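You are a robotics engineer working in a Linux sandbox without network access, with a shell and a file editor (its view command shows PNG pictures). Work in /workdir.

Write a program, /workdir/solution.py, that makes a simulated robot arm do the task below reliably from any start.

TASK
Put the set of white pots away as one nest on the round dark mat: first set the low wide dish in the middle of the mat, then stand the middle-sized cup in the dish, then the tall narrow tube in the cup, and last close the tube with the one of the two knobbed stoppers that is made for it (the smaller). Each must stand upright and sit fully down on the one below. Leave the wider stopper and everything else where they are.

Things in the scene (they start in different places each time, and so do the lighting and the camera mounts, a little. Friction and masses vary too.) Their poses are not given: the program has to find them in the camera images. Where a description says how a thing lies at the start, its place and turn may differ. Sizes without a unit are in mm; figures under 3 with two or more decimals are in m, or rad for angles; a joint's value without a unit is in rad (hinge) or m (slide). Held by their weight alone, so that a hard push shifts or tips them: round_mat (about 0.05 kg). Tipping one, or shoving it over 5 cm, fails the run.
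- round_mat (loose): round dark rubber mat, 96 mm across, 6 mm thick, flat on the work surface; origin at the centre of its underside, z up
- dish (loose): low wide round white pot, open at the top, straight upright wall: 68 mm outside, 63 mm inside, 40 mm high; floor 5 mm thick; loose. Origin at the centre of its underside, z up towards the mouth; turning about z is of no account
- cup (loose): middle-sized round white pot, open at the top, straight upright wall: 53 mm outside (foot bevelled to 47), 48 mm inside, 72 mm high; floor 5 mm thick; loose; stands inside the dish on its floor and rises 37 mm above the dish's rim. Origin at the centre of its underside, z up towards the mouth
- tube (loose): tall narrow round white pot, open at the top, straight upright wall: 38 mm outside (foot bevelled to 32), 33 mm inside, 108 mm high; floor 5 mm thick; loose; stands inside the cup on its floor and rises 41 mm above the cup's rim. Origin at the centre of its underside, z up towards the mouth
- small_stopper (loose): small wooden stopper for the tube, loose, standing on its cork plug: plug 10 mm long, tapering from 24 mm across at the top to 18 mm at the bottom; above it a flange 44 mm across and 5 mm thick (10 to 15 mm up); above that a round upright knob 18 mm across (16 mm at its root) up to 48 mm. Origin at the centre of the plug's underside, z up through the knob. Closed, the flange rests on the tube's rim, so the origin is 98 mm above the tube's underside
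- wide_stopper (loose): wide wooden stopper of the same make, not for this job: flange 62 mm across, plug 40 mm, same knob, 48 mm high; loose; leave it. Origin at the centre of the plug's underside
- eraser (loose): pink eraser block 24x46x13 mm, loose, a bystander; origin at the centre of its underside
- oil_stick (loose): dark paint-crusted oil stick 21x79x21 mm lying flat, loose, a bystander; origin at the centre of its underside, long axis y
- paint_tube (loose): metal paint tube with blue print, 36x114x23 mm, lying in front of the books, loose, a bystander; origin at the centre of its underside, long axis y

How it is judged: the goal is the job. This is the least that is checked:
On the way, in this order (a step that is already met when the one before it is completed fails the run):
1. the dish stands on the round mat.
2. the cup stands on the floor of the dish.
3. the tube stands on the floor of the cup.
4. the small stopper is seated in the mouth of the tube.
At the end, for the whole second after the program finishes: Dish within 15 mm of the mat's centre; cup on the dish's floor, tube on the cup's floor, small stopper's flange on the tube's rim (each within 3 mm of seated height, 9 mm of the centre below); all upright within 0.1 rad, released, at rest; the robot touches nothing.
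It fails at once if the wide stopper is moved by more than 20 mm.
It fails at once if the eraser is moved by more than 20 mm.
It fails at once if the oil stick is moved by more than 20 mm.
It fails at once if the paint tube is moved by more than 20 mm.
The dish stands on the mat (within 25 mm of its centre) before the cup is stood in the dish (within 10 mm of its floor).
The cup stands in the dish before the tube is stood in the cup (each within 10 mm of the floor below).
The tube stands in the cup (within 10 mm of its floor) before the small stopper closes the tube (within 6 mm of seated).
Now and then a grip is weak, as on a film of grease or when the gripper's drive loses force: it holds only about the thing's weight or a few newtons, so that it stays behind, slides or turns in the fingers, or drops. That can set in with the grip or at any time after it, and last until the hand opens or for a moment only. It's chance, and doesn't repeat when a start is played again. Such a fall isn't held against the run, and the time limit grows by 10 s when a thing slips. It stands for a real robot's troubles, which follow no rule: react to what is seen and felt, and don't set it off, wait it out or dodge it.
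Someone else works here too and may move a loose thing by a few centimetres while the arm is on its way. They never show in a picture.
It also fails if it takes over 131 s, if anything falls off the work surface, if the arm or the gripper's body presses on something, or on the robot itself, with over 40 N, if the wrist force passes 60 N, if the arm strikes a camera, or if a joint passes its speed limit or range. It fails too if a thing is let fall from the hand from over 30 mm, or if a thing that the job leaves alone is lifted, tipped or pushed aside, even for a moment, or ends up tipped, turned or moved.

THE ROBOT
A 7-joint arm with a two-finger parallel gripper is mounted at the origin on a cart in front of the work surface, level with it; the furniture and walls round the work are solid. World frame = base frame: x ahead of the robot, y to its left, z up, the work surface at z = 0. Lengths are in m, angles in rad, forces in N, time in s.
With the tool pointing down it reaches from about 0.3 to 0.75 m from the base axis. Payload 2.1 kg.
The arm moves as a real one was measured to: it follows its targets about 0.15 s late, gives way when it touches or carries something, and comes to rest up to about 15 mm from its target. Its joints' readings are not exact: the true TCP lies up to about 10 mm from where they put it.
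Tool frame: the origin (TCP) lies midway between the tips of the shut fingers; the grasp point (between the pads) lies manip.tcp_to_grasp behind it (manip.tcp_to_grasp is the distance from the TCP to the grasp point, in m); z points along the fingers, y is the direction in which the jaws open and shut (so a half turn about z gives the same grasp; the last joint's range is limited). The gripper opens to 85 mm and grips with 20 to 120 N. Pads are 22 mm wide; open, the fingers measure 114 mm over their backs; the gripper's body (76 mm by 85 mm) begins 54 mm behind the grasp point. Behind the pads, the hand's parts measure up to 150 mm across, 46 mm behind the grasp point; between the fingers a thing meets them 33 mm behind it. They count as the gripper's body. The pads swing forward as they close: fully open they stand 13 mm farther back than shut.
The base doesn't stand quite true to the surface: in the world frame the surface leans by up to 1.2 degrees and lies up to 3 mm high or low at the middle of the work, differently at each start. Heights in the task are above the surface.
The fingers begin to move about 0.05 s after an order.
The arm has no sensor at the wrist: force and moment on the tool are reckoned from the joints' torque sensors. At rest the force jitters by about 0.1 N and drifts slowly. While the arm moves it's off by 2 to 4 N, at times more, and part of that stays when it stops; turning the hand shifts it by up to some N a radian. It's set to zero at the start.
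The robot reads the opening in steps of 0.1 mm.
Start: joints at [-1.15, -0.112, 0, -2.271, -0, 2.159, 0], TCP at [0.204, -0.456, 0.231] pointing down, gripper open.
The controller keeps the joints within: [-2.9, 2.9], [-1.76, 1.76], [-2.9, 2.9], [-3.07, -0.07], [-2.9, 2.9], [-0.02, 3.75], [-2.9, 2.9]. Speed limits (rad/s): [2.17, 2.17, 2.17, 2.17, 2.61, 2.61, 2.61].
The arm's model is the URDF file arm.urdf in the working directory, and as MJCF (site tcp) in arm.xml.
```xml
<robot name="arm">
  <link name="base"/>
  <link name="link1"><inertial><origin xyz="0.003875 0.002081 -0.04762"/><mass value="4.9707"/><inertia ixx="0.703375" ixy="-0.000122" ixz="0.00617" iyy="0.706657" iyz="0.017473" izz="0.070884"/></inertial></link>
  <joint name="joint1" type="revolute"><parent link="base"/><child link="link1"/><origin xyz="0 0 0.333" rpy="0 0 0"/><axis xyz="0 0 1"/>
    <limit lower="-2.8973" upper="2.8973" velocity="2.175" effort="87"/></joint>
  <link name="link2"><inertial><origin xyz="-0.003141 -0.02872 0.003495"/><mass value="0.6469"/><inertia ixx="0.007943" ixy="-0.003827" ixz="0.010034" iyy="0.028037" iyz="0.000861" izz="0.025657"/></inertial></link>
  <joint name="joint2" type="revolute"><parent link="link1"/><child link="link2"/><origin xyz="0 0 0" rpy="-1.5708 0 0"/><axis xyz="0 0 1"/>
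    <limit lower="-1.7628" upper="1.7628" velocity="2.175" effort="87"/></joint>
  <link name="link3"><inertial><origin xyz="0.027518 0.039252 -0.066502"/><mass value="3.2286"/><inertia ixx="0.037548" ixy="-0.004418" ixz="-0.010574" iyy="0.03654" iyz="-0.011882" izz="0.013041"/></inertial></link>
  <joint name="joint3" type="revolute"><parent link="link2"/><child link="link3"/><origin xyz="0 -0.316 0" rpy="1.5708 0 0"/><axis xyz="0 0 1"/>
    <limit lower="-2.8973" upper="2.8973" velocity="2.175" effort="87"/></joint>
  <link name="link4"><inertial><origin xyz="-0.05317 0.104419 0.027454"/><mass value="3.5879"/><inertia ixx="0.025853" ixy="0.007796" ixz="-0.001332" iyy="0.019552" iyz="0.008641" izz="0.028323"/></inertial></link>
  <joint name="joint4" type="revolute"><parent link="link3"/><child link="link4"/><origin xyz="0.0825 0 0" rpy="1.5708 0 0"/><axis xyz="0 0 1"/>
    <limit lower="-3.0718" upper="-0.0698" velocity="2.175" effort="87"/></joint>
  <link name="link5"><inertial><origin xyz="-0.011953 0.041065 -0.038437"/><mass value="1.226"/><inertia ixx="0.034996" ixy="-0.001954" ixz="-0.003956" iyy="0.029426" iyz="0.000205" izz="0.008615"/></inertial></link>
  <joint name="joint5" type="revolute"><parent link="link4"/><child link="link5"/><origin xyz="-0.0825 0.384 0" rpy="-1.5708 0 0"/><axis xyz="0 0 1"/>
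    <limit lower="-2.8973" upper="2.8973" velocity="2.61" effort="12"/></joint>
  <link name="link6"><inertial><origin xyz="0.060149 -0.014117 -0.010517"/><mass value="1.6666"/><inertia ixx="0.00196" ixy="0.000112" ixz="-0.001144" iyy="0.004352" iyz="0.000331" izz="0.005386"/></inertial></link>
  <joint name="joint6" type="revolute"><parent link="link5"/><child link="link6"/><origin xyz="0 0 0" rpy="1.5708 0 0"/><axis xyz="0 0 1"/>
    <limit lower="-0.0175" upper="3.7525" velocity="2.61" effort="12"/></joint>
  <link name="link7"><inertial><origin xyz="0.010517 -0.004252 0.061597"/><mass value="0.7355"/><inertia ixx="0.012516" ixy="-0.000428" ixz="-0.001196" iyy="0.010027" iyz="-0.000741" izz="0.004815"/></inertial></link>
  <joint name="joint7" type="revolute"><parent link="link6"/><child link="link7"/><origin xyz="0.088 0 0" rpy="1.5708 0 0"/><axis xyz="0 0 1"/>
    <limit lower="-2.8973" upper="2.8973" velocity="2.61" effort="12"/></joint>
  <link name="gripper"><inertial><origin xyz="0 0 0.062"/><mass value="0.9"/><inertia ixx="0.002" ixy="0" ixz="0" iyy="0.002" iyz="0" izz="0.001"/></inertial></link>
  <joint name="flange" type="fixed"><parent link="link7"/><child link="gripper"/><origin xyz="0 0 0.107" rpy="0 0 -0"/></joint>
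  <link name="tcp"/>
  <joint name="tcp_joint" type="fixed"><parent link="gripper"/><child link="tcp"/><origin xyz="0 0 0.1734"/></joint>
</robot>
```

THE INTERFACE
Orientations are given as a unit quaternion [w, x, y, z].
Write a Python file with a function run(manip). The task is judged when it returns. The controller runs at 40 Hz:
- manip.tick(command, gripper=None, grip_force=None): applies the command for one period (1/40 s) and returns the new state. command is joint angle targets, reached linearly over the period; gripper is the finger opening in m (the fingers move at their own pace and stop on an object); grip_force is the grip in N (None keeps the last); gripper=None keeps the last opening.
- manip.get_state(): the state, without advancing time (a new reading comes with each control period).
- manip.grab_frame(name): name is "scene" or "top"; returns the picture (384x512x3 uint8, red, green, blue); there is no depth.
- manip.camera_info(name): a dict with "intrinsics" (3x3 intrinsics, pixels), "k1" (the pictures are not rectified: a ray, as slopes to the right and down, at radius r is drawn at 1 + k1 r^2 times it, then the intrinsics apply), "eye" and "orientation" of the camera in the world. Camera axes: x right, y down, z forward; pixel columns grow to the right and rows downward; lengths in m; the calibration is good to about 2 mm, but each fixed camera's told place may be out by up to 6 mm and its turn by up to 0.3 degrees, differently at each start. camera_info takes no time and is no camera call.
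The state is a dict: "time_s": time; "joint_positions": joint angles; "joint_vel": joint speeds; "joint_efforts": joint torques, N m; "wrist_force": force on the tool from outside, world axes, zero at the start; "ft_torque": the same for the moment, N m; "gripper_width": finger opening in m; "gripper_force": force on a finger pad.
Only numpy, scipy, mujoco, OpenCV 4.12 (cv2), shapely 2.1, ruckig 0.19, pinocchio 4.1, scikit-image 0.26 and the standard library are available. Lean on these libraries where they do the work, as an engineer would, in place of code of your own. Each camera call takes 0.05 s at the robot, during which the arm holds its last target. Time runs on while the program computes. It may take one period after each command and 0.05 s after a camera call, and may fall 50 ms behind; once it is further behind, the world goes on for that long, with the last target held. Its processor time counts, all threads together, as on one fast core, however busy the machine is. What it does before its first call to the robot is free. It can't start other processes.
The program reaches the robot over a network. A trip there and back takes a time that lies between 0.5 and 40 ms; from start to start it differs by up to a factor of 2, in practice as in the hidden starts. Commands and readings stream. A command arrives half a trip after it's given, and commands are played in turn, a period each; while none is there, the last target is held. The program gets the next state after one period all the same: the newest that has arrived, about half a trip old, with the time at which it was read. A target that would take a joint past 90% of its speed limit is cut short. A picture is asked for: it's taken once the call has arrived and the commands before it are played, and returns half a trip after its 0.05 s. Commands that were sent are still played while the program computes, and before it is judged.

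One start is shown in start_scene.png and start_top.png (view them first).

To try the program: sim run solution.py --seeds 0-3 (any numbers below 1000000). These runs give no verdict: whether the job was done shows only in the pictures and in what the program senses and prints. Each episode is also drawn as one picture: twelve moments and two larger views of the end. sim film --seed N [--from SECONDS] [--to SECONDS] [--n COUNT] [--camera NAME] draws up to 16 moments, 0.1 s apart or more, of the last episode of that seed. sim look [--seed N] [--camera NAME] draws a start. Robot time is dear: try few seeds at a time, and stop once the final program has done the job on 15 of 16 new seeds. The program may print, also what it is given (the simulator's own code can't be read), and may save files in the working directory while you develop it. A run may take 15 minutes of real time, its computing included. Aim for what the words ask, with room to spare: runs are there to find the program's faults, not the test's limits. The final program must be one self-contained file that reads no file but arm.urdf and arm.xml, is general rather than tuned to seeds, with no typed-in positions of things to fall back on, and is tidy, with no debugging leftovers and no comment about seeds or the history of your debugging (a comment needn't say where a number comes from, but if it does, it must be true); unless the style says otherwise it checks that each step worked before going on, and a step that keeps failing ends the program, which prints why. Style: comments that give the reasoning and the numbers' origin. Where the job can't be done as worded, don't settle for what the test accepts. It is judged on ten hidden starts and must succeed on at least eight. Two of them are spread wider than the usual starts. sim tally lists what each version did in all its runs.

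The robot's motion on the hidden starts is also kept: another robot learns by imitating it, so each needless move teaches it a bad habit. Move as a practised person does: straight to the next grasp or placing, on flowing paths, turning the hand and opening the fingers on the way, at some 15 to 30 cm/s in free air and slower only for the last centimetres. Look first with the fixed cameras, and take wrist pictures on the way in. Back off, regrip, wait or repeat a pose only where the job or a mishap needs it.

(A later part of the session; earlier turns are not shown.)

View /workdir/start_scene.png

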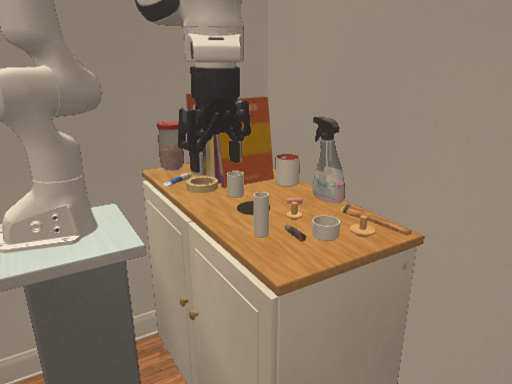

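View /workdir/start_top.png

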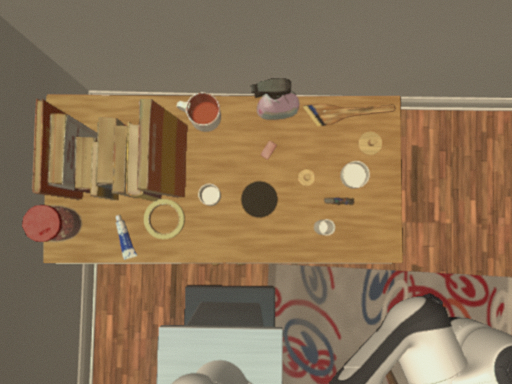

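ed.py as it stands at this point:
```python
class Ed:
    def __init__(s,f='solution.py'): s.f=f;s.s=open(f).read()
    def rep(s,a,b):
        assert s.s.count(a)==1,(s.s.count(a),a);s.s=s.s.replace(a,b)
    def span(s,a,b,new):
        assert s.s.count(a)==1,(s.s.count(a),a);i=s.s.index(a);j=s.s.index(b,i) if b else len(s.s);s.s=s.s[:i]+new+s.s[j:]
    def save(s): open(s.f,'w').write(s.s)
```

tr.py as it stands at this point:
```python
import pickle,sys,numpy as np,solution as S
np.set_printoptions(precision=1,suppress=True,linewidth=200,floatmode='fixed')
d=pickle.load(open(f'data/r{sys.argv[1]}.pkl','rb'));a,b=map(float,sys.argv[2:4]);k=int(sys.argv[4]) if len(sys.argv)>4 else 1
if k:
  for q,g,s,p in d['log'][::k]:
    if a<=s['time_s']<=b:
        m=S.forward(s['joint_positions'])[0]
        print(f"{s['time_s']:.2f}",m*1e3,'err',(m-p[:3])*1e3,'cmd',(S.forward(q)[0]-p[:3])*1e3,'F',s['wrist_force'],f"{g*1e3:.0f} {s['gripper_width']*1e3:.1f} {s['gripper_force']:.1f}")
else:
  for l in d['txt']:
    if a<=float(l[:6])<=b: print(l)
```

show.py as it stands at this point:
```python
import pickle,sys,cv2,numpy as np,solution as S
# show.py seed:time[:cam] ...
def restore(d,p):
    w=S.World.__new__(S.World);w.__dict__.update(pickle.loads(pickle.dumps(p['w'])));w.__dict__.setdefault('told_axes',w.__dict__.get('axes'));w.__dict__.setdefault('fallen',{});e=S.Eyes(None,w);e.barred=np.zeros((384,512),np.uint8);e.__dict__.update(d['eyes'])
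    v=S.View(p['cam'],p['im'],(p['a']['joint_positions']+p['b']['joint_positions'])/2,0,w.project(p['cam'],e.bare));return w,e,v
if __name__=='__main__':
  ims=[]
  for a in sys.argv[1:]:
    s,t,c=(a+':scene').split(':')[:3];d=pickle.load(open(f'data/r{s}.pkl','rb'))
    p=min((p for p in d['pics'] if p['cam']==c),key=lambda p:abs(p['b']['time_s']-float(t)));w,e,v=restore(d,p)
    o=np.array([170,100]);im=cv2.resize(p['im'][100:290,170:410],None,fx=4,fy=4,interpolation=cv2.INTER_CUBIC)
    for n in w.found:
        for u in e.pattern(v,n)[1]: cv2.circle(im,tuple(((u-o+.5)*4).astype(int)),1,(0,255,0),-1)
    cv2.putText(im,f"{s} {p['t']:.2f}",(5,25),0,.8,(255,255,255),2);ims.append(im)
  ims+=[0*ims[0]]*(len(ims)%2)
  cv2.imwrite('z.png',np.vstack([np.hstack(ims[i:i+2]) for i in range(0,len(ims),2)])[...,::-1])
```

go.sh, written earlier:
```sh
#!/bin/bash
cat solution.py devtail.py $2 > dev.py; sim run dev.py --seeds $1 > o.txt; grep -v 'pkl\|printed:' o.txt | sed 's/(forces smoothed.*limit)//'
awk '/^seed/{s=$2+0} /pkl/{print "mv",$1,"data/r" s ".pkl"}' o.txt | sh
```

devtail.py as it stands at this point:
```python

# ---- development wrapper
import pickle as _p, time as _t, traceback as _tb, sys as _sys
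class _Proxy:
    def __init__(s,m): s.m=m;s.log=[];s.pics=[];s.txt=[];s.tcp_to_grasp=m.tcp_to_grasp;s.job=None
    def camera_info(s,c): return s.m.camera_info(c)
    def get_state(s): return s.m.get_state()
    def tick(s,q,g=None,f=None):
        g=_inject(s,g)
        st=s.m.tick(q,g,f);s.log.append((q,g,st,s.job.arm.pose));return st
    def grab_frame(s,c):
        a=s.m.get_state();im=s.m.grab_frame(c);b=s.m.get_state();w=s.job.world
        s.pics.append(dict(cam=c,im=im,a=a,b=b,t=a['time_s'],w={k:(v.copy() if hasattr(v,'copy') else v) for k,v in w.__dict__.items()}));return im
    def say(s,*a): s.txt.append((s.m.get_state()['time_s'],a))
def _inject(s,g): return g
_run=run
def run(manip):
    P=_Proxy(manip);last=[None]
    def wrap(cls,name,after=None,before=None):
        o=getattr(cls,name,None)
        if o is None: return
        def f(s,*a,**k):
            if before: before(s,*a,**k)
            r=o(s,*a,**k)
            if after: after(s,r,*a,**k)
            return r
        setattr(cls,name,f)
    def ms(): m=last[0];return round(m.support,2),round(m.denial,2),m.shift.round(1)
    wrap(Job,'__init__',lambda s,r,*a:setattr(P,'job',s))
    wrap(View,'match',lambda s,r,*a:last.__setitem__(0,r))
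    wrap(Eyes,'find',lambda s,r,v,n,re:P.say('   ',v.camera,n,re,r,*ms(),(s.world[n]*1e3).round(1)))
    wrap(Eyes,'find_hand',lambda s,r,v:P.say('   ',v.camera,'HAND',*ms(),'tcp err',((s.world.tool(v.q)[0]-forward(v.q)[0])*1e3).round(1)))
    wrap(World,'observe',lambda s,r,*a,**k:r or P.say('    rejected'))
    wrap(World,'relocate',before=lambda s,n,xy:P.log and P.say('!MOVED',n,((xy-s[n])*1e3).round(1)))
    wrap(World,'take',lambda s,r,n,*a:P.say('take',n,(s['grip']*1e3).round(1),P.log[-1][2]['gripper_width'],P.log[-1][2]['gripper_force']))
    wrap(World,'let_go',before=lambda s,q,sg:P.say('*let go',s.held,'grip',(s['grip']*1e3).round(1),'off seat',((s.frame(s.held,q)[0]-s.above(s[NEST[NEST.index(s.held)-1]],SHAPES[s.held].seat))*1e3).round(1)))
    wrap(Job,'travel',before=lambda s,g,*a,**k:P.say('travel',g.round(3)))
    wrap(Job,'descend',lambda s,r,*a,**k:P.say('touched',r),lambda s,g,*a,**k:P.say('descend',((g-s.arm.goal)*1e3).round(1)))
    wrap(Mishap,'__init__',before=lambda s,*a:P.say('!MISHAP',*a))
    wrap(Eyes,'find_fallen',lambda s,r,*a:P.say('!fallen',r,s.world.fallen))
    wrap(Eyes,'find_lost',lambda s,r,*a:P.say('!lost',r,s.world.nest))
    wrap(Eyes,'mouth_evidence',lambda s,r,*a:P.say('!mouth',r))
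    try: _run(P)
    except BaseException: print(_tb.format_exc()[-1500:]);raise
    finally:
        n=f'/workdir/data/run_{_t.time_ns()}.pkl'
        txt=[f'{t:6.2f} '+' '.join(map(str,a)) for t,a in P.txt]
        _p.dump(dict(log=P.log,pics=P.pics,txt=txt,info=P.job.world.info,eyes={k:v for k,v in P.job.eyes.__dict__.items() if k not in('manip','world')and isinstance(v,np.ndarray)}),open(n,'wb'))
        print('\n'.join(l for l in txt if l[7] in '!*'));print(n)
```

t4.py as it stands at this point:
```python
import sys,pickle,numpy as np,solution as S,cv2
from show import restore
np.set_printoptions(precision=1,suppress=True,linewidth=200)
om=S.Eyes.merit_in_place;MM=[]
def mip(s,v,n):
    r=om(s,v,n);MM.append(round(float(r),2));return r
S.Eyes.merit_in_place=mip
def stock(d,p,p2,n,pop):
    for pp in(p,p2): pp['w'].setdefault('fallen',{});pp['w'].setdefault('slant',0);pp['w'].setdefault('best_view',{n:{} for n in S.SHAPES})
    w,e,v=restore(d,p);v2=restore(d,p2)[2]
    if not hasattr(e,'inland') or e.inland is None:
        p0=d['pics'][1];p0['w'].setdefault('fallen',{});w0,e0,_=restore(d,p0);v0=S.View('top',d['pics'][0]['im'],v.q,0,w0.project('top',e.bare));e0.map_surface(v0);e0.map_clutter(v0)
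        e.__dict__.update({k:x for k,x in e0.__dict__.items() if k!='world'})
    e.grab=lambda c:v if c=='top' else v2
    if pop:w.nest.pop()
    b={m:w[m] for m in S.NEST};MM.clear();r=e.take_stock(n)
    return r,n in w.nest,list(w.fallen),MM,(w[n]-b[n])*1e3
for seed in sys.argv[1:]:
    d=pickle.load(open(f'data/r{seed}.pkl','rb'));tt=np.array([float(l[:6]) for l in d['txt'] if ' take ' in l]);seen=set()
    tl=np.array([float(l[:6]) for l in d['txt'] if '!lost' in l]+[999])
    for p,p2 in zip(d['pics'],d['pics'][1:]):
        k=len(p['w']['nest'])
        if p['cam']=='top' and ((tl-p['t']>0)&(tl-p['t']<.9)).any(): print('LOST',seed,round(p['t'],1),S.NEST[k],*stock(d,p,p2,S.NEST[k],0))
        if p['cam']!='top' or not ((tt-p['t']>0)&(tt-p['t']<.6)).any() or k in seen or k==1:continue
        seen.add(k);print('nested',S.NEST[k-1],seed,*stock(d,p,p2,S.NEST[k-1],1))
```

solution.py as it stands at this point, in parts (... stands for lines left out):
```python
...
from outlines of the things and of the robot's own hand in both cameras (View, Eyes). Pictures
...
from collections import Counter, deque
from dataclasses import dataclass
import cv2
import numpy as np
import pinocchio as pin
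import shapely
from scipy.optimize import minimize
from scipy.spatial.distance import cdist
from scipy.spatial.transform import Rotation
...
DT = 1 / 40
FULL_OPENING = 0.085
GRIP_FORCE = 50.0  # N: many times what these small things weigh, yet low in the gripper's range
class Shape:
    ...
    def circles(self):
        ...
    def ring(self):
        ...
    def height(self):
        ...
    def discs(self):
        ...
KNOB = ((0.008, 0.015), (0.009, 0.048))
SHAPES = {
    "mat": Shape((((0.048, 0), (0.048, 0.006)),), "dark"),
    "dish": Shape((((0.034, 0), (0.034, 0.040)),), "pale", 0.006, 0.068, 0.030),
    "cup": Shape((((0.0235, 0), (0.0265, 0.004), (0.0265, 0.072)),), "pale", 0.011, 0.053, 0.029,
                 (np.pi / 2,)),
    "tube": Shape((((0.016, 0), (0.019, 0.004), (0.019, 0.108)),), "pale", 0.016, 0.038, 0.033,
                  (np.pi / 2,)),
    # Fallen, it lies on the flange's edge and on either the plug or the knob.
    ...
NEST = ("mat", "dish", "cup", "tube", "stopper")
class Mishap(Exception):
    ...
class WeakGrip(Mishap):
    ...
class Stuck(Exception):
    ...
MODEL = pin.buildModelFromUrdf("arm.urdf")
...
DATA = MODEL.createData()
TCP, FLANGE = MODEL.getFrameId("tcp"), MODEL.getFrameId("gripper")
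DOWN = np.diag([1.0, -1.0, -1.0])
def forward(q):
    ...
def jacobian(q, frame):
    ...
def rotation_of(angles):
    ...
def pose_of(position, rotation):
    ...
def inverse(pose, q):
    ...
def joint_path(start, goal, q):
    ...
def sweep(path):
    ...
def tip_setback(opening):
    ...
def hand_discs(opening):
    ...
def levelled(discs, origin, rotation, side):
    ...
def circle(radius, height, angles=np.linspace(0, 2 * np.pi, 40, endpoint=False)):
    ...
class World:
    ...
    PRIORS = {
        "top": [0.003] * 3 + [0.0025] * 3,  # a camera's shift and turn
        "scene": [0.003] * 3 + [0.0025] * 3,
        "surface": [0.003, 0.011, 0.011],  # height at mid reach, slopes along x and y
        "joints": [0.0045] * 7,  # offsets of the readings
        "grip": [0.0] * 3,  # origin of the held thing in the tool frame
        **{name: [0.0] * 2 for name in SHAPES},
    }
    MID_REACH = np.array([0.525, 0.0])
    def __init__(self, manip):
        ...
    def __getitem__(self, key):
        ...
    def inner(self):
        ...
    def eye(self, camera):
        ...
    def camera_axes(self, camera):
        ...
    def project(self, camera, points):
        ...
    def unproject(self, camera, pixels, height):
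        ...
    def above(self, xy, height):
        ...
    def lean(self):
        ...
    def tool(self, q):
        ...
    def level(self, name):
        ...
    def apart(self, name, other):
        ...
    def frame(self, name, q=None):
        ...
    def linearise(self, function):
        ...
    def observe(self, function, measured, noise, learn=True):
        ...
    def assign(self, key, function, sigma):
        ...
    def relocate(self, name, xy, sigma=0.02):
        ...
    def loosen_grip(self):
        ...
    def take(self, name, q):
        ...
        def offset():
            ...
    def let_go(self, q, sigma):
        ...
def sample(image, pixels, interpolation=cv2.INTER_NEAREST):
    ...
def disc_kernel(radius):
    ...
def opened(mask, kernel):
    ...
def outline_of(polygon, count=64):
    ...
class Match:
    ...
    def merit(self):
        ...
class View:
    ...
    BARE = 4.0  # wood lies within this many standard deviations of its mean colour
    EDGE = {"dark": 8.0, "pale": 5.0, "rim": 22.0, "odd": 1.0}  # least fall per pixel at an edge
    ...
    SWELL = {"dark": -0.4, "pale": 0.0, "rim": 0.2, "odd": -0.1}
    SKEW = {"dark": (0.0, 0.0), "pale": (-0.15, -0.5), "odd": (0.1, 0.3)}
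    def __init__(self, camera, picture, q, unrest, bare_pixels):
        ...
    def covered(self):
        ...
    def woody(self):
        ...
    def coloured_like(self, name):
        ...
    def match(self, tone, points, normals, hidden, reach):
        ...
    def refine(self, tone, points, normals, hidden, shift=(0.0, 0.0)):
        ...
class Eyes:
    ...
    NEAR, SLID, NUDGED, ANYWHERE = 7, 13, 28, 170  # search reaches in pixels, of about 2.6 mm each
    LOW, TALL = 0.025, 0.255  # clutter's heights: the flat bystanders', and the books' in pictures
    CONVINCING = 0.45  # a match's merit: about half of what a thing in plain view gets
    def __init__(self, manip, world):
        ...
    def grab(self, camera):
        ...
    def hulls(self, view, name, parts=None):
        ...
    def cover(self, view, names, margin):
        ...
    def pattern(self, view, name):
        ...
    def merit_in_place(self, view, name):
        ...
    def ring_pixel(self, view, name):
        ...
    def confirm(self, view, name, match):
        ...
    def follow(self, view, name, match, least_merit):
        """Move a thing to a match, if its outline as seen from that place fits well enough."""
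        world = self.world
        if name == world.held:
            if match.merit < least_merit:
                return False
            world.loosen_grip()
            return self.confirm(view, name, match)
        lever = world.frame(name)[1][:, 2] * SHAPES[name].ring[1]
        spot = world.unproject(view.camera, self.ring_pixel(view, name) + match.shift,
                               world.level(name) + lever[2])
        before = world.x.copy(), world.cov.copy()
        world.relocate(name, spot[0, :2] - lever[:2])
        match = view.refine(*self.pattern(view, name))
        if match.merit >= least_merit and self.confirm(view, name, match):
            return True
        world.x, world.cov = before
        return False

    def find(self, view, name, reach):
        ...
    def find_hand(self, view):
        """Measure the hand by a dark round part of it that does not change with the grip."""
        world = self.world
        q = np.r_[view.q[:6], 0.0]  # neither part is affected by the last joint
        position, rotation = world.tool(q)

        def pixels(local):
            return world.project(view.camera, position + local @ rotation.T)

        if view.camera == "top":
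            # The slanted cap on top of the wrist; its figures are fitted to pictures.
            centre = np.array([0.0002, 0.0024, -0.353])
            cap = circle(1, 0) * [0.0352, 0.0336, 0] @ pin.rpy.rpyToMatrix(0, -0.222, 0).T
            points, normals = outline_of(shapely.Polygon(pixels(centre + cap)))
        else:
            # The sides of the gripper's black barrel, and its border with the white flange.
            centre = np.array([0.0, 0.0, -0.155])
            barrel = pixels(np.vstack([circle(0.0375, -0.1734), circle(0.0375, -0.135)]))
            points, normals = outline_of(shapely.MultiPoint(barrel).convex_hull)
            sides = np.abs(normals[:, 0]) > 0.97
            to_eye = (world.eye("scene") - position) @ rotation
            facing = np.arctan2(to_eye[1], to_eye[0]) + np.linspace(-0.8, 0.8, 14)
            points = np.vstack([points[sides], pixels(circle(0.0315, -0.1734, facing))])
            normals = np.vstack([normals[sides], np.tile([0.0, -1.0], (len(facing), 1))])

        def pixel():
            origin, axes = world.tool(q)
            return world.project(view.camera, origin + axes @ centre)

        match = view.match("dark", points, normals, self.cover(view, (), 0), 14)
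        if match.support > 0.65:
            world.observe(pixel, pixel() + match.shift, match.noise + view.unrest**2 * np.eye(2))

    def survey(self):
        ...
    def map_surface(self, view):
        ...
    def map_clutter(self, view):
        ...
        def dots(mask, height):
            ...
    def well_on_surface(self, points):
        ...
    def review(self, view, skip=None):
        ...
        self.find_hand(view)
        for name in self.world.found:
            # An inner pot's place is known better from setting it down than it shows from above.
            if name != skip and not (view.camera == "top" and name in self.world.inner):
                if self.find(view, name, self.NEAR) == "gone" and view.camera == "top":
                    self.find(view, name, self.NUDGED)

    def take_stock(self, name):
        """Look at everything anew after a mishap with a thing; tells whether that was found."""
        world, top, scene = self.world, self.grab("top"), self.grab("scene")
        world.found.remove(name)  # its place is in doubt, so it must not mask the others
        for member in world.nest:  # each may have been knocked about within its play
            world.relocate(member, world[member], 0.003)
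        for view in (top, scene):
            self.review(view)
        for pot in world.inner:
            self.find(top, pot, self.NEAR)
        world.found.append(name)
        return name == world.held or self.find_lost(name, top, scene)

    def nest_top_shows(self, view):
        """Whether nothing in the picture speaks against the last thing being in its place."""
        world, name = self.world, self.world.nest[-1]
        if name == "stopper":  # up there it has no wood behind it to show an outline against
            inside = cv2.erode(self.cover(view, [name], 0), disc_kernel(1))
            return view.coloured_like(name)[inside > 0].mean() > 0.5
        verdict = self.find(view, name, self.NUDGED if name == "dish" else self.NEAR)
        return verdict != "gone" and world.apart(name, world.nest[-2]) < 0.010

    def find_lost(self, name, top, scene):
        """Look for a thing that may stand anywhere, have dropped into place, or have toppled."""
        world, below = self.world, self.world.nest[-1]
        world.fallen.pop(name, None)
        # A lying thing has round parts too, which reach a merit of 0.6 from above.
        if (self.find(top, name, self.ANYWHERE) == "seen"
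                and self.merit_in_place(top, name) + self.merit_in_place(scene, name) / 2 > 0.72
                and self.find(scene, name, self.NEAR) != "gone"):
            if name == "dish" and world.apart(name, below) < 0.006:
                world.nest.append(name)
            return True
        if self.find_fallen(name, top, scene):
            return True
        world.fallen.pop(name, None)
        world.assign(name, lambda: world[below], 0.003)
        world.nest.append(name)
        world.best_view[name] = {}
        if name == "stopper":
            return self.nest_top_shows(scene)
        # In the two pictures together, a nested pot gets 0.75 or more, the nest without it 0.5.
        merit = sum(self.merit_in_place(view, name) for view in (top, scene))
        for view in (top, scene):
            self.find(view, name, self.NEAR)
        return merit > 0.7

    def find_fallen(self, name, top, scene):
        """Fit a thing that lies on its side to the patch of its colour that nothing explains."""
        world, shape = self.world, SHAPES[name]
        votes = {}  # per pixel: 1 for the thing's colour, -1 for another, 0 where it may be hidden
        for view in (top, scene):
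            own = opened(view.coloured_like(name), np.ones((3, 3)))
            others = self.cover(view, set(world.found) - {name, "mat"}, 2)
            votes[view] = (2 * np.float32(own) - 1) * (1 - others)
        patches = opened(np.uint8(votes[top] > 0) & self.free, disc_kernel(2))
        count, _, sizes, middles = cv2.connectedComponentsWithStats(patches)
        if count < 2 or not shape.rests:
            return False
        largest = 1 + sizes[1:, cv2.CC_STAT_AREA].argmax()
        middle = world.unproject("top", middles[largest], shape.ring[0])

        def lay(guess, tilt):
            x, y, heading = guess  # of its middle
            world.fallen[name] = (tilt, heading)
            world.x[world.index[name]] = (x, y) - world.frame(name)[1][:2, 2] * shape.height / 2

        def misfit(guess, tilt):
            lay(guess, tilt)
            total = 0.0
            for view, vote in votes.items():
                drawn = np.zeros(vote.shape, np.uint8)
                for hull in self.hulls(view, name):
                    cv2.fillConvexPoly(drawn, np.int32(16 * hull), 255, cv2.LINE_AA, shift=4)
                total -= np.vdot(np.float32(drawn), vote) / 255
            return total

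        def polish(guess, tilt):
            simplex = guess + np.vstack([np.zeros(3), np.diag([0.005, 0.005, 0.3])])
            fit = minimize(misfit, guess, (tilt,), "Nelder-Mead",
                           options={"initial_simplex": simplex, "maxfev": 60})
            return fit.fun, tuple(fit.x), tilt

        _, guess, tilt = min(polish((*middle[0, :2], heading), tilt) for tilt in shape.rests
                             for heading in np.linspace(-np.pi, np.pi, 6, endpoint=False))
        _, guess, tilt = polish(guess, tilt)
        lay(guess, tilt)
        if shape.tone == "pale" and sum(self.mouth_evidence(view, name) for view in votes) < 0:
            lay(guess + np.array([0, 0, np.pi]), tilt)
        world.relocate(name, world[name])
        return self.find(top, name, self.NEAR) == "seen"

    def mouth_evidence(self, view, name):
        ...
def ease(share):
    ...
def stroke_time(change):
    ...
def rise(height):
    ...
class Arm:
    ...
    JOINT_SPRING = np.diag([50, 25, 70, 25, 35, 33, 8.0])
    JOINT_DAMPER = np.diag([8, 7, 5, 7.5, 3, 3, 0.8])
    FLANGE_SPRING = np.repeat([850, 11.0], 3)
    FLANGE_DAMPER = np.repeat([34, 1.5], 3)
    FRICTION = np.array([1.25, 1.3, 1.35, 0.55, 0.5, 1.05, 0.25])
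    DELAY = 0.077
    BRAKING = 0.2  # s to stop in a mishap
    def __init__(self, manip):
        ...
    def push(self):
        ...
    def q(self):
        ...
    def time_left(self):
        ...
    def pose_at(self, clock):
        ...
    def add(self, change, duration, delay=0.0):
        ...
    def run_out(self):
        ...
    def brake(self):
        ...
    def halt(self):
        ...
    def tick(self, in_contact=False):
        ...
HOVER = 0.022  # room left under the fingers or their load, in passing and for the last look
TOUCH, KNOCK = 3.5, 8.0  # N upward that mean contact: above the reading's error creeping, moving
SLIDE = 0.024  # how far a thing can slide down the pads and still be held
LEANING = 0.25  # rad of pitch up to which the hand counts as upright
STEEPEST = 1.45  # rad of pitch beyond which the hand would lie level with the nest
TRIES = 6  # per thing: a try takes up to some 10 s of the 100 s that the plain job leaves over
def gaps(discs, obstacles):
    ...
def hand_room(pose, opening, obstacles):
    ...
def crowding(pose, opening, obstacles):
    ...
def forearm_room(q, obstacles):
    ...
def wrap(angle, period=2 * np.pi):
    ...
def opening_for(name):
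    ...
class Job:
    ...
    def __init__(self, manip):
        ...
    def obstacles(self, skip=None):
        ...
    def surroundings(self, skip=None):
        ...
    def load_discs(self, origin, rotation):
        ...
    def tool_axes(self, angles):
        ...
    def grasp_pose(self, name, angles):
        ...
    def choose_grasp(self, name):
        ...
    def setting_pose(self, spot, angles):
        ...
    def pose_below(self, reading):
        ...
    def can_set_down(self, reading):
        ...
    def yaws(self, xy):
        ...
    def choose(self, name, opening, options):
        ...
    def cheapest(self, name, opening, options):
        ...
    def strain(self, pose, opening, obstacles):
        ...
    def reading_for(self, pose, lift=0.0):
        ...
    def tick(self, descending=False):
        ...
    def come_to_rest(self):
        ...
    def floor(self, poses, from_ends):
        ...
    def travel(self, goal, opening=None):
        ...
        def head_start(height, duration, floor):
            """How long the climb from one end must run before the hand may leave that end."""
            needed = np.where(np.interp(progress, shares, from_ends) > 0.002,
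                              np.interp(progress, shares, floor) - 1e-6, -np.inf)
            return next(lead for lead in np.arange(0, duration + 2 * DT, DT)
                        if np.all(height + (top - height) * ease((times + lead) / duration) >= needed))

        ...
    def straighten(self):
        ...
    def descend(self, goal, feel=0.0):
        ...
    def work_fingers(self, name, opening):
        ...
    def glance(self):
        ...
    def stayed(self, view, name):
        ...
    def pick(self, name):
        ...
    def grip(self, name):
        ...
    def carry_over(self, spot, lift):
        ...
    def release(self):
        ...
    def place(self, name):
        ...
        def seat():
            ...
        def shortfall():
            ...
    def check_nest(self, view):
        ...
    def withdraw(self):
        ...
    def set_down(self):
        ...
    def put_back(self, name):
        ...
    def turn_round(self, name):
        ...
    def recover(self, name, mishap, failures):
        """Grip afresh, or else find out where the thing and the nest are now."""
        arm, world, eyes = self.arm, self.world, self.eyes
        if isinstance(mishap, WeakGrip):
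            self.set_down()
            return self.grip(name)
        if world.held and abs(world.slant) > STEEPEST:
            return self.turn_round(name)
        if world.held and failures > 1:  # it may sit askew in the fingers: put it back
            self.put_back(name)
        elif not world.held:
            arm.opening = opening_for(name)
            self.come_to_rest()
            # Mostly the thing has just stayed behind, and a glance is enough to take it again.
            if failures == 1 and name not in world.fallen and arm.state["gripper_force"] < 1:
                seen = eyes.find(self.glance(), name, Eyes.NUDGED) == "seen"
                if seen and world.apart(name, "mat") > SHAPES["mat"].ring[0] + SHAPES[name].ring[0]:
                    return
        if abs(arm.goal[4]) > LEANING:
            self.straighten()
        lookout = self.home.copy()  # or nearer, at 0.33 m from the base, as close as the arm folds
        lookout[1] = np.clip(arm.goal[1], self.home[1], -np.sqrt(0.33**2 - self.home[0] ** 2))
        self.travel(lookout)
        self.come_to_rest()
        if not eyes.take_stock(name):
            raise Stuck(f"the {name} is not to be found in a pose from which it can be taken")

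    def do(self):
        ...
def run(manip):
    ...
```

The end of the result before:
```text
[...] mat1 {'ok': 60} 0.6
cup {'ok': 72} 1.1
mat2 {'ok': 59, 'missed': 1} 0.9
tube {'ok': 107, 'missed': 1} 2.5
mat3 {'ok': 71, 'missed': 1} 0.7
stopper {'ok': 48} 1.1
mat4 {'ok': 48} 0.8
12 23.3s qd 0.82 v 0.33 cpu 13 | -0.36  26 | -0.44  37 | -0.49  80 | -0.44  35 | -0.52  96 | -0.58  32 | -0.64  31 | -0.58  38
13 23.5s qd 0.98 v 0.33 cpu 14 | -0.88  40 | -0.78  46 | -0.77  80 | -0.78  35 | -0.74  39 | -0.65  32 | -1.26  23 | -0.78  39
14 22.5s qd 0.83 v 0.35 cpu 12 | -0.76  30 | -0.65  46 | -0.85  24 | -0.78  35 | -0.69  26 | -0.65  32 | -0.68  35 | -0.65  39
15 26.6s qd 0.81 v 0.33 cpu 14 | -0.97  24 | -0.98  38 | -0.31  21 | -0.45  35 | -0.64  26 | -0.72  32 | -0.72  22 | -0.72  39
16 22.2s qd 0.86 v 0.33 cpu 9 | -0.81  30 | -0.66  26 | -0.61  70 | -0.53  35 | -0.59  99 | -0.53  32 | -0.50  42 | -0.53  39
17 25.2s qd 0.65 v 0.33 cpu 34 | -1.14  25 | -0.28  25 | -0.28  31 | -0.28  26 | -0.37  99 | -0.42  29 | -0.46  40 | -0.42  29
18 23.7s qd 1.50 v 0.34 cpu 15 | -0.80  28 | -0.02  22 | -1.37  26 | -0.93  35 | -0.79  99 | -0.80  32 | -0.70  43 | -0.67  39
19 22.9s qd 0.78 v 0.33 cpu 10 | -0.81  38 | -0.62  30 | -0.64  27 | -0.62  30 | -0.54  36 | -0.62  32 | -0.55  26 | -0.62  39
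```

```bash
cd /workdir && python - <<'E'
from ed import Ed
e=Ed()
e.rep('''                              np.interp(progress, shares, floor) - 1e-6, -np.inf)
''','''                              np.interp(progress, shares, floor) - height - 1e-6, -np.inf)
''')
e.rep("if np.all(height + (top - height) * ease(","if np.all((top - height) * ease(")
e.save()
s=open('devtail.py').read().replace("lambda s,n,xy:P.log and","lambda s,n,xy,sg=None:P.log and not sg and");open('devtail.py','w').write(s)
E
./go.sh 13 inj_cup.py; ./go.sh 18
```

```text
seed 13: ran (16.32 s, 0.49 s of it while the program computed)
  peaks : {'wrist_N': 9.06, 'joint_speed': 0.35}; upsets: ['dish was moved 32 mm at 1.8 s']
    Trouble with the cup at 12.0 s: it slipped from the fingers.
    Giving up: the cup is not to be found in a pose from which it can be taken.
      2.63 !MOVED dish [-17.5 -27.5]
      7.00 *let go dish grip [-0.7 -0.1  4.8] off seat [-1.5 -0.5 -0.3]
     11.97 *let go cup grip [-0.4  0.  40.8] off seat [  26.3 -106.   125.2]
     11.97 !MISHAP it slipped from the fingers
     12.23 !MOVED cup [-31.1  92.3]
     14.73 !MOVED tube [-60.2 -61.3]
     14.73 !MOVED stopper [30.9 35.4]
     14.83 !MOVED cup [-35.5 -95.7]
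     14.97 !mouth -1.5018051800028882
     14.97 !mouth -16.650303237041246
     14.97 !MOVED cup [0. 0.]
     14.97 !fallen False {}
     14.97 !lost False ['mat', 'dish', 'cup']
seed 13 drawn, picture: /workdir/pics/film_43_13.png
1 run
seed 18: ran (26.12 s, 0.25 s of it while the program computed)
  peaks : {'wrist_N': 11.18, 'joint_speed': 0.5}; upsets: ['dish was moved 35 mm at 2.2 s']
    The nest stands on the mat, closed with the small stopper.
      2.91 !MOVED dish [27.7 12.6]
      7.12 *let go dish grip [-1.5 -0.1  4.5] off seat [-1.5  0.4  0.3]
     12.84 *let go cup grip [ 1.1 -0.1 40.1] off seat [-0.1  0.   0.2]
     18.02 *let go tube grip [-0.7  0.  74.4] off seat [-0.3  1.2  0.2]
     23.85 *let go stopper grip [-0.8  0.  23.3] off seat [-1.3  0.2  0.4]
seed 18 drawn, picture: /workdir/pics/film_44_18.png
1 run
```

View /workdir/pics/film_43_13.png

```bash
cd /workdir && python tr.py 13 9 17 0; python show.py 13:10:top 13:14.7:top 13:12.2 13:14.8
```

View /workdir/z.png

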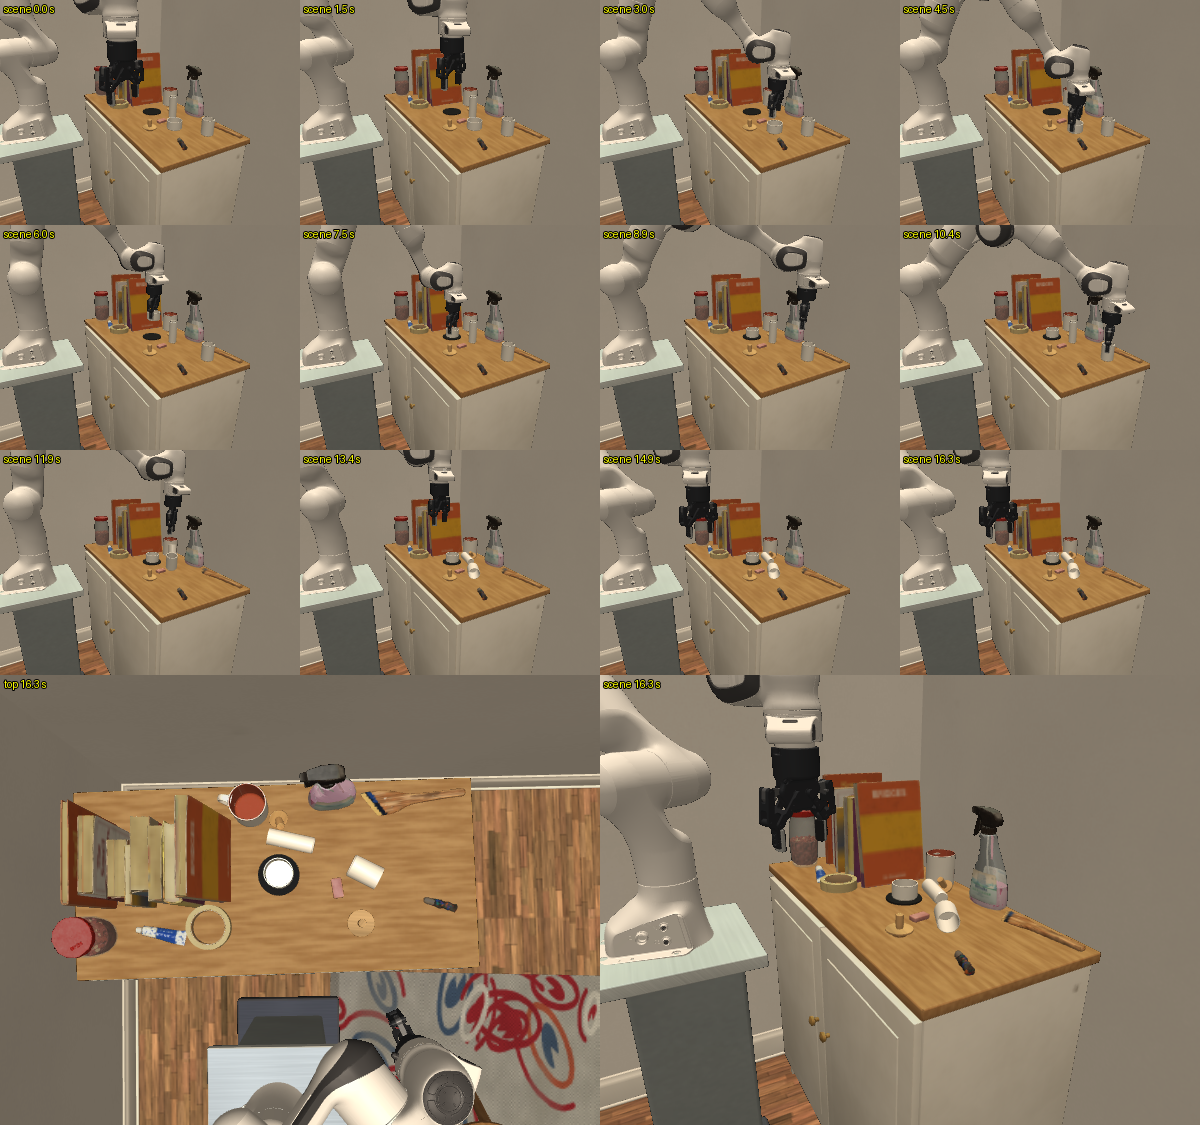

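```text
  9.24     scene HAND 0.97 0.0 [-0.2 -1.2] tcp err [ 1.4  4.7 -1.3]
  9.24     scene dish 28 seen 1.0 0.0 [1. 0.] [546.6 -13. ]
  9.24     scene cup 28 seen 0.92 0.0 [0.2 0.2] [ 626.6 -348.1]
  9.24 descend [ -0.8  -0.2 -54.9  -1.8   0.3   0.9]
 10.22 touched False
 10.31     top HAND 0.91 0.0 [0.2 0.3] tcp err [ 1.3  4.5 -1.6]
 10.31     top mat 7 seen 1.0 0.0 [-0.  0.] [545.8 -11.6]
 10.31     top dish 7 seen 1.0 0.0 [-0.3 -0.2] [547.3 -12.6]
 10.31     top tube 7 seen 1.0 0.0 [ 0. -0.] [ 601.1 -122.2]
 10.31     top stopper 7 seen 0.98 0.02 [0.2 0.1] [640.2 -48. ]
 10.31     top wide stopper 7 glimpsed 0.41 0.0 [0.3 0.4] [ 429.8 -198.2]
 10.37     scene HAND 0.94 0.0 [0.  0.3] tcp err [ 1.5  4.5 -1.6]
 10.37     scene mat 7 seen 0.64 0.0 [0.1 0. ] [545.7 -11.9]
 10.37     scene dish 7 seen 1.0 0.0 [0.2 0.1] [547.3 -12.7]
 10.37     scene tube 7 seen 0.67 0.0 [0.1 0.1] [ 601.1 -122.2]
 10.37     scene stopper 7 hidden 0.05 0.02 [0.5 0.9] [640.2 -48.2]
 10.37     scene wide stopper 7 seen 1.0 0.0 [0.  0.1] [ 429.8 -198.2]
 10.57 take cup [-0.4  0.  40.8] 0.052528 52.91969753801823
 10.57 travel [ 0.55  -0.017  0.11  -0.006  0.006 -0.782]
 11.97 *let go cup grip [-0.4  0.  40.8] off seat [  26.3 -106.   125.2]
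 11.97 !MISHAP it slipped from the fingers
 12.23     scene HAND 0.97 0.0 [ 0.  -0.1] tcp err [-0.1  3.8 -1.3]
 12.23     rejected
 12.23 !MOVED cup [-31.1  92.3]
 12.23     scene cup 28 gone 0.3 0.02 [-25.6  -7.6] [ 573.6 -118.7]
 12.23 travel [ 2.04e-01 -2.59e-01  2.31e-01  0.00e+00  1.00e-03 -1.15e+00]
 14.73     top HAND 0.5 0.0 [-0.5 -0.3] tcp err [ 1.   1.4 -0.8]
 14.73     top mat 7 seen 1.0 0.0 [-0.  0.] [545.7 -11.9]
 14.73     top dish 7 seen 1.0 0.0 [-0.  -0.1] [547.4 -12.6]
 14.73     top tube 7 gone 0.0 1.0 [2. 5.] [ 601.1 -122.3]
 14.73     rejected
 14.73 !MOVED tube [-60.2 -61.3]
 14.73     top tube 28 seen 0.69 0.0 [25.9 24.3] [ 541.  -183.8]
 14.73     top stopper 7 gone 0.0 0.0 [6.7 9. ] [640.2 -48.2]
 14.73     rejected
 14.73 !MOVED stopper [30.9 35.4]
 14.78     top stopper 28 seen 0.66 0.05 [-13.7 -11.5] [671.1 -12.9]
 14.78     top wide stopper 7 seen 1.0 0.0 [-0.  -0.1] [ 429.8 -198.2]
 14.78     scene HAND 1.0 0.0 [ 0.1 -0.1] tcp err [ 1.1  1.3 -0.8]
 14.78     scene mat 7 seen 0.64 0.0 [0.1 0.1] [545.8 -12. ]
 14.78     scene dish 7 seen 1.0 0.0 [0.2 0.1] [547.6 -12.8]
 14.78     scene tube 7 hidden 0.2 0.14 [ 3.9 -6. ] [ 541.  -183.9]
 14.78     scene stopper 7 hidden 0.11 0.0 [ 0.3 -0.1] [671.2 -13. ]
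 14.78     scene wide stopper 7 seen 1.0 0.0 [0.1 0.1] [ 429.9 -198.3]
 14.83     rejected
 14.83 !MOVED cup [-35.5 -95.7]
 14.83     top cup 170 gone 0.48 0.05 [38.8 13.4] [ 573.7 -118.8]
 14.97 !mouth -1.5018051800028882
 14.97 !mouth -16.650303237041246
 14.97 !MOVED cup [0. 0.]
 14.97     top cup 7 hidden 0.42 0.22 [-0.3 -0.2] [643.    6.1]
 14.97 !fallen False {}
 14.97     top cup 7 glimpsed 0.42 0.22 [-0.3 -0.2] [547.6 -12.8]
 14.97     scene cup 7 hidden 0.42 0.22 [-0.3 -0.2] [547.6 -12.8]
 14.97 !lost False ['mat', 'dish', 'cup']
```

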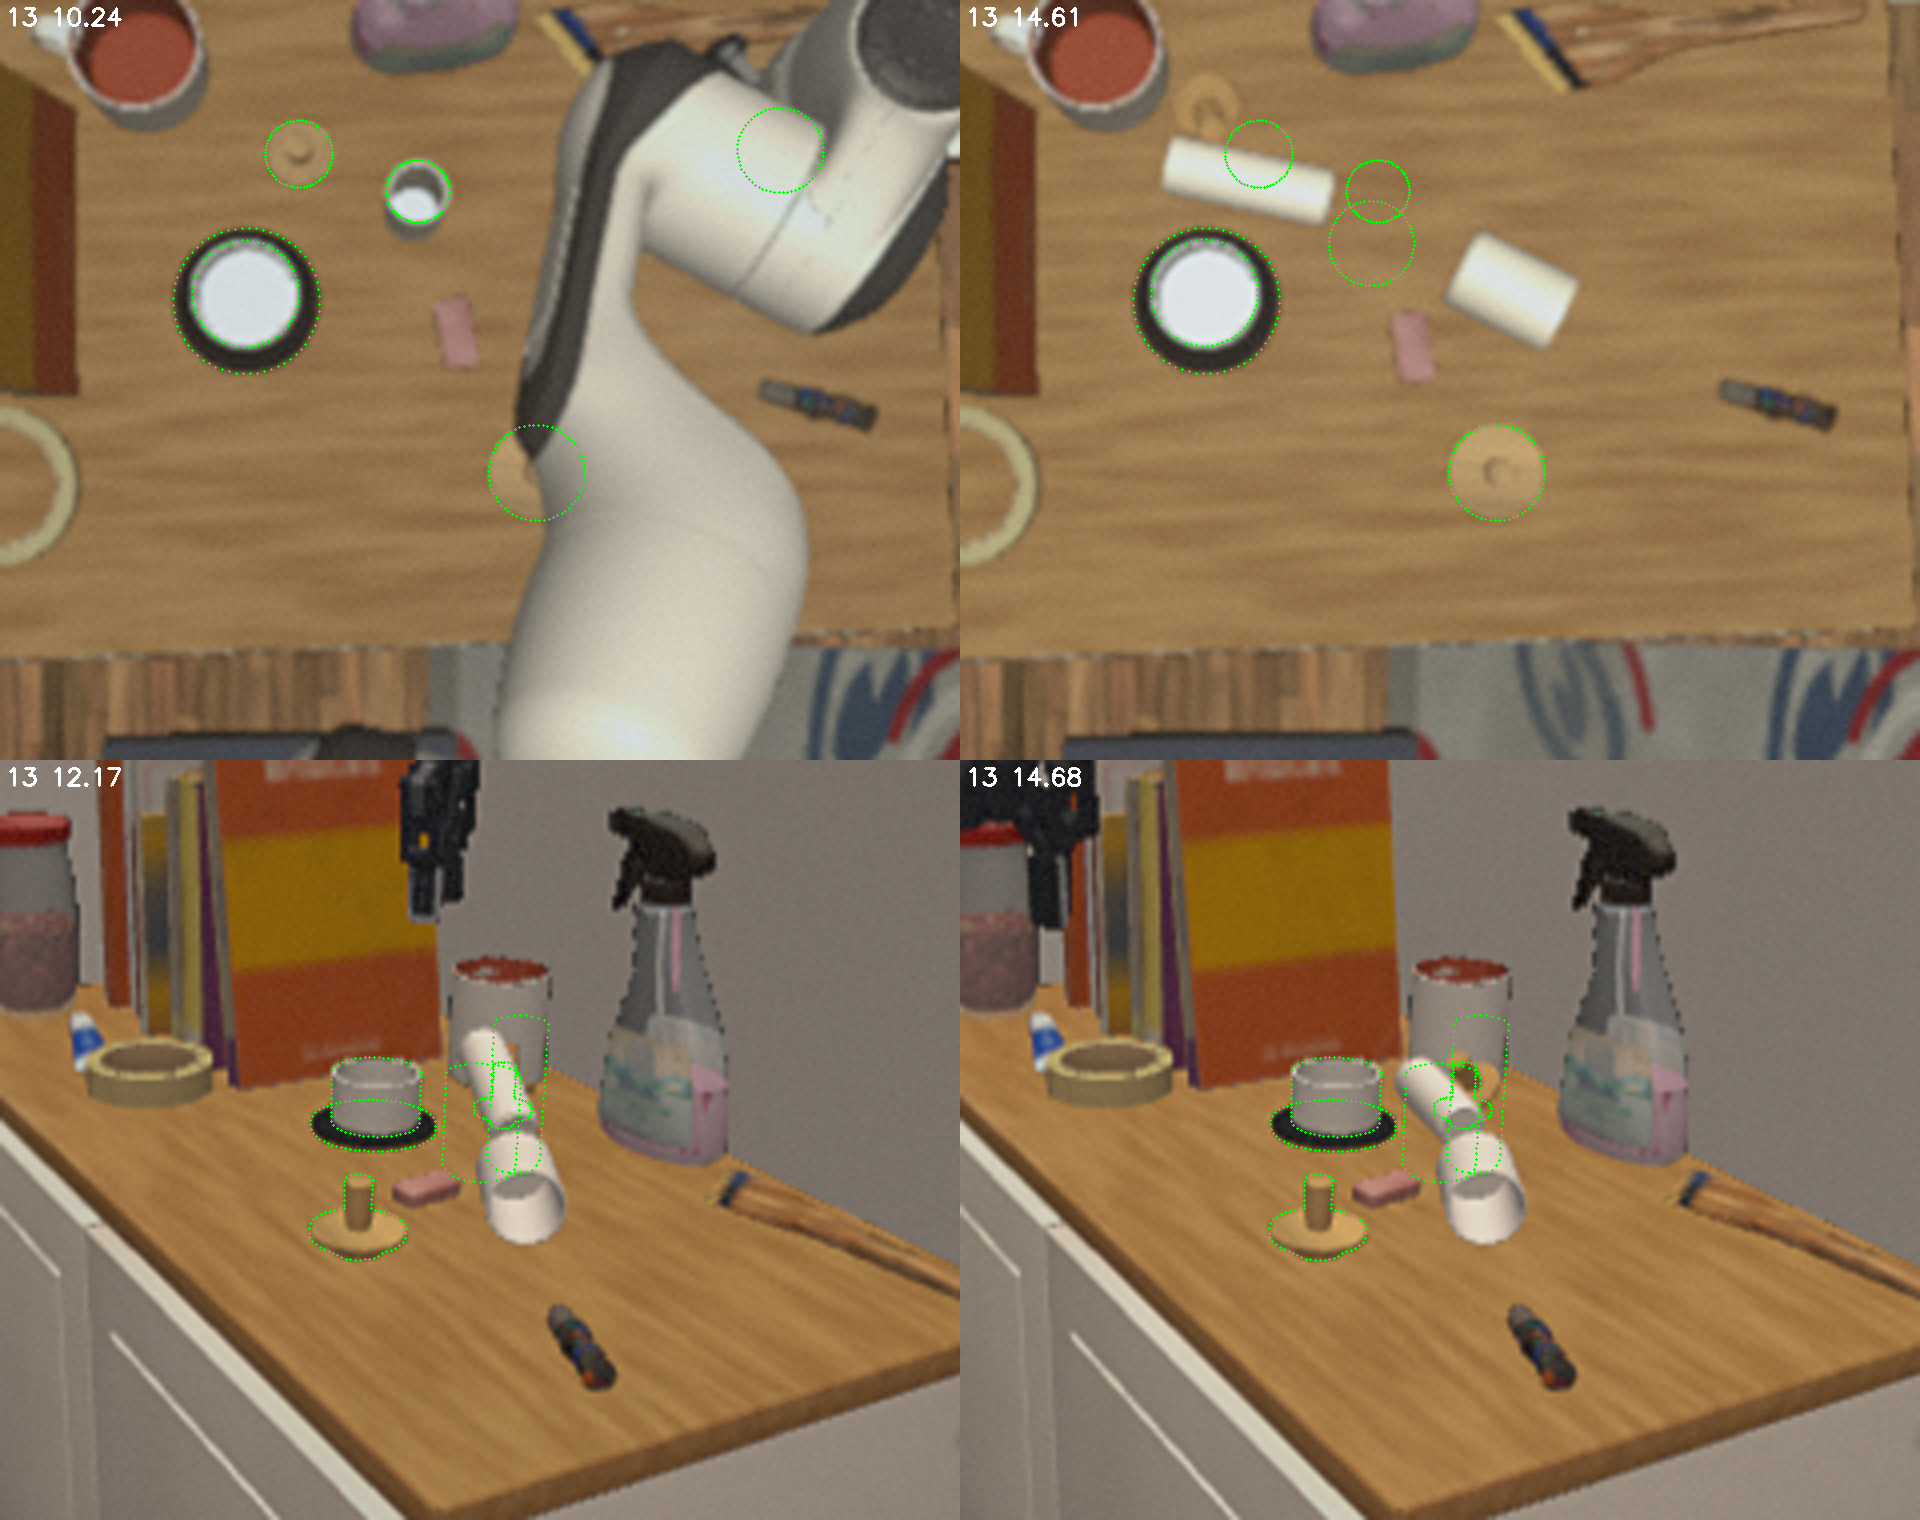

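```bash
cd /workdir && cp data/r13.pkl data/rf13.pkl && python - <<'E'
from ed import Ed
e=Ed()
e.span('''    def take_stock(self, name):''','''    def nest_top_shows(self, view):''','''    def take_stock(self, name):
        """Look at everything anew after a mishap with a thing, which may have felled others."""
        world, top, scene = self.world, self.grab("top"), self.grab("scene")
        missing = [name] + [other for other in NEST[len(world.nest) + 1:]
                            if self.find(top, other, self.NEAR) == "gone"]
        # Their places are in doubt, so they must not mask the rest.
        world.found = [thing for thing in world.found if thing not in missing]
        for member in world.nest:  # each may have been knocked about within its play
            world.relocate(member, world[member], 0.003)
        for view in (top, scene):
            self.review(view)
        for pot in world.inner:
            self.find(top, pot, self.NEAR)
        for thing in missing:
            world.found.append(thing)
            if thing != world.held and not self.find_lost(thing, top, scene):
                raise Stuck(f"the {thing} is not to be found in a pose from which it can be taken")

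''')
e.rep('''        if not eyes.take_stock(name):
            raise Stuck(f"the {name} is not to be found in a pose from which it can be taken")
''','''        eyes.take_stock(name)
''')
e.rep('''        if self.find_fallen(name, top, scene):
            return True
        world.fallen.pop(name, None)
        world.assign(name, lambda: world[below], 0.003)
''','''        return (self.find_fallen(name, top, scene)
                or name == NEST[len(world.nest)] and self.find_nested(name, top, scene))

    def find_nested(self, name, top, scene):
        """Suppose that a thing has dropped into its place, and tell whether the pictures agree."""
        world, below = self.world, self.world.nest[-1]
        world.fallen.pop(name, None)
        world.assign(name, lambda: world[below], 0.003)
''')
e.rep('''        world, below = self.world, self.world.nest[-1]
        world.fallen.pop(name, None)
        # A lying thing''','''        world = self.world
        world.fallen.pop(name, None)
        # A lying thing''')
e.rep('''world.apart(name, below) < 0.006''','''world.apart(name, "mat") < 0.006''')
e.rep('''        largest = 1 + sizes[1:, cv2.CC_STAT_AREA].argmax()
        middle = world.unproject("top", middles[largest], shape.ring[0])
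''','''        largest = 1 + np.argsort(-sizes[1:, cv2.CC_STAT_AREA])[:2]  # both cup and tube may lie
        middles = world.unproject("top", middles[largest], shape.ring[0])
''')
e.rep('''min(polish((*middle[0, :2], heading), tilt) for tilt in shape.rests
''','''min(polish((x, y, heading), tilt)
                             for x, y, _ in middles for tilt in shape.rests
''')
e.rep("Fit a thing that lies on its side to the patch of its colour that nothing explains.","Fit a thing that lies on its side to a patch of its colour that nothing explains.")
e.save()
s=open('t4.py').read().replace("MM.clear();r=e.take_stock(n)","MM.clear();r=True\n    try:e.take_stock(n)\n    except S.Stuck as x:r=x").replace("list(w.fallen)","{k:np.round(x,2).tolist() for k,x in w.fallen.items()}");open('t4.py','w').write(s)
E
python t4.py f13 f7 f9 f12 5 6 3 4 12| sort; awk 'length>100' solution.py
```

```text
LOST 12 25.3 stopper True False {'stopper': [1.95, 1.39]} [0.47, -0.11] [ 28.  -34.3]
LOST 5 19.4 tube True False {} [0.97, 0.81] [ 9.5 21.2]
LOST 6 17.5 tube True False {} [0.95, 0.77] [-18.5 -15.7]
LOST f12 23.9 stopper True False {'stopper': [1.95, 0.8]} [] [ 50.5 -70.1]
LOST f13 14.6 cup the stopper is not to be found in a pose from which it can be taken False {'cup': [1.57, 4.23], 'tube': [1.57, 1.33], 'stopper': [1.95, -1.14]} [0.51, -0.12, 0.58, 0.12] [ -9.6 -58.4]
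LOST f7 17.7 tube True False {'tube': [1.57, 4.77]} [0.55, -0.45] [-29.  -11.9]
LOST f7 24.1 tube True False {'tube': [1.57, 4.76]} [0.61, -0.34] [ 1.8 -0.8]
LOST f7 45.3 tube True False {} [0.95, 0.63] [-0.   0.1]
LOST f9 24.6 stopper True False {'stopper': [1.95, 0.77]} [] [24.7 35.8]
nested cup 12 True True {} [0.77, 0.33] [1.2 0.3]
nested cup 3 True True {} [0.58, 0.32] [ 0.7 -2.5]
nested cup 4 True True {} [0.63, 0.36] [ 0.6 -0.4]
nested cup 5 True True {} [0.65, 0.26] [-0.1 -0.8]
nested cup 6 True True {} [0.66, 0.3] [ 0.  -0.7]
nested cup f12 True True {} [0.69, 0.34] [1.1 0.1]
nested cup f7 True True {} [0.81, 0.25] [0.8 0.5]
nested cup f9 True True {} [0.75, 0.3] [0.5 0.3]
nested dish 12 True True {} [0.97, 0.93] [0.2 0.1]
nested dish 3 True True {} [0.0, 0.91] [ 1.2 -0.6]
nested dish 4 True True {} [0.97, 0.94] [-0.  0.]
nested dish 5 True True {} [0.97, 0.64] [ 0.1 -0.4]
nested dish 6 True True {} [0.72, 0.94] [-0.  0.]
nested dish f12 True True {} [0.97, 0.93] [0.4 0.2]
nested dish f13 True True {} [0.96, 0.98] [ 0.2 -0.1]
nested dish f7 True True {} [0.97, 0.86] [ 0.1 -0. ]
nested dish f9 True True {} [0.97, 0.91] [-0.1  0.1]
nested tube 12 True True {} [0.58, 0.1, 0.7, 0.21] [3.6 0.4]
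nested tube 3 True True {} [0.62, 0.21] [ 2.1 -1.5]
nested tube 4 True True {} [0.59, 0.24] [ 0.3 -1.1]
nested tube 5 True True {} [0.51, -0.72, 0.71, 0.35] [ 0.3 -0.2]
nested tube 6 True True {} [0.62, 0.13] [ 1.6 -0.6]
nested tube f12 True True {} [0.69, 0.21] [0.9 1.7]
nested tube f9 True True {} [0.8, 0.19] [1.6 0.1]
```

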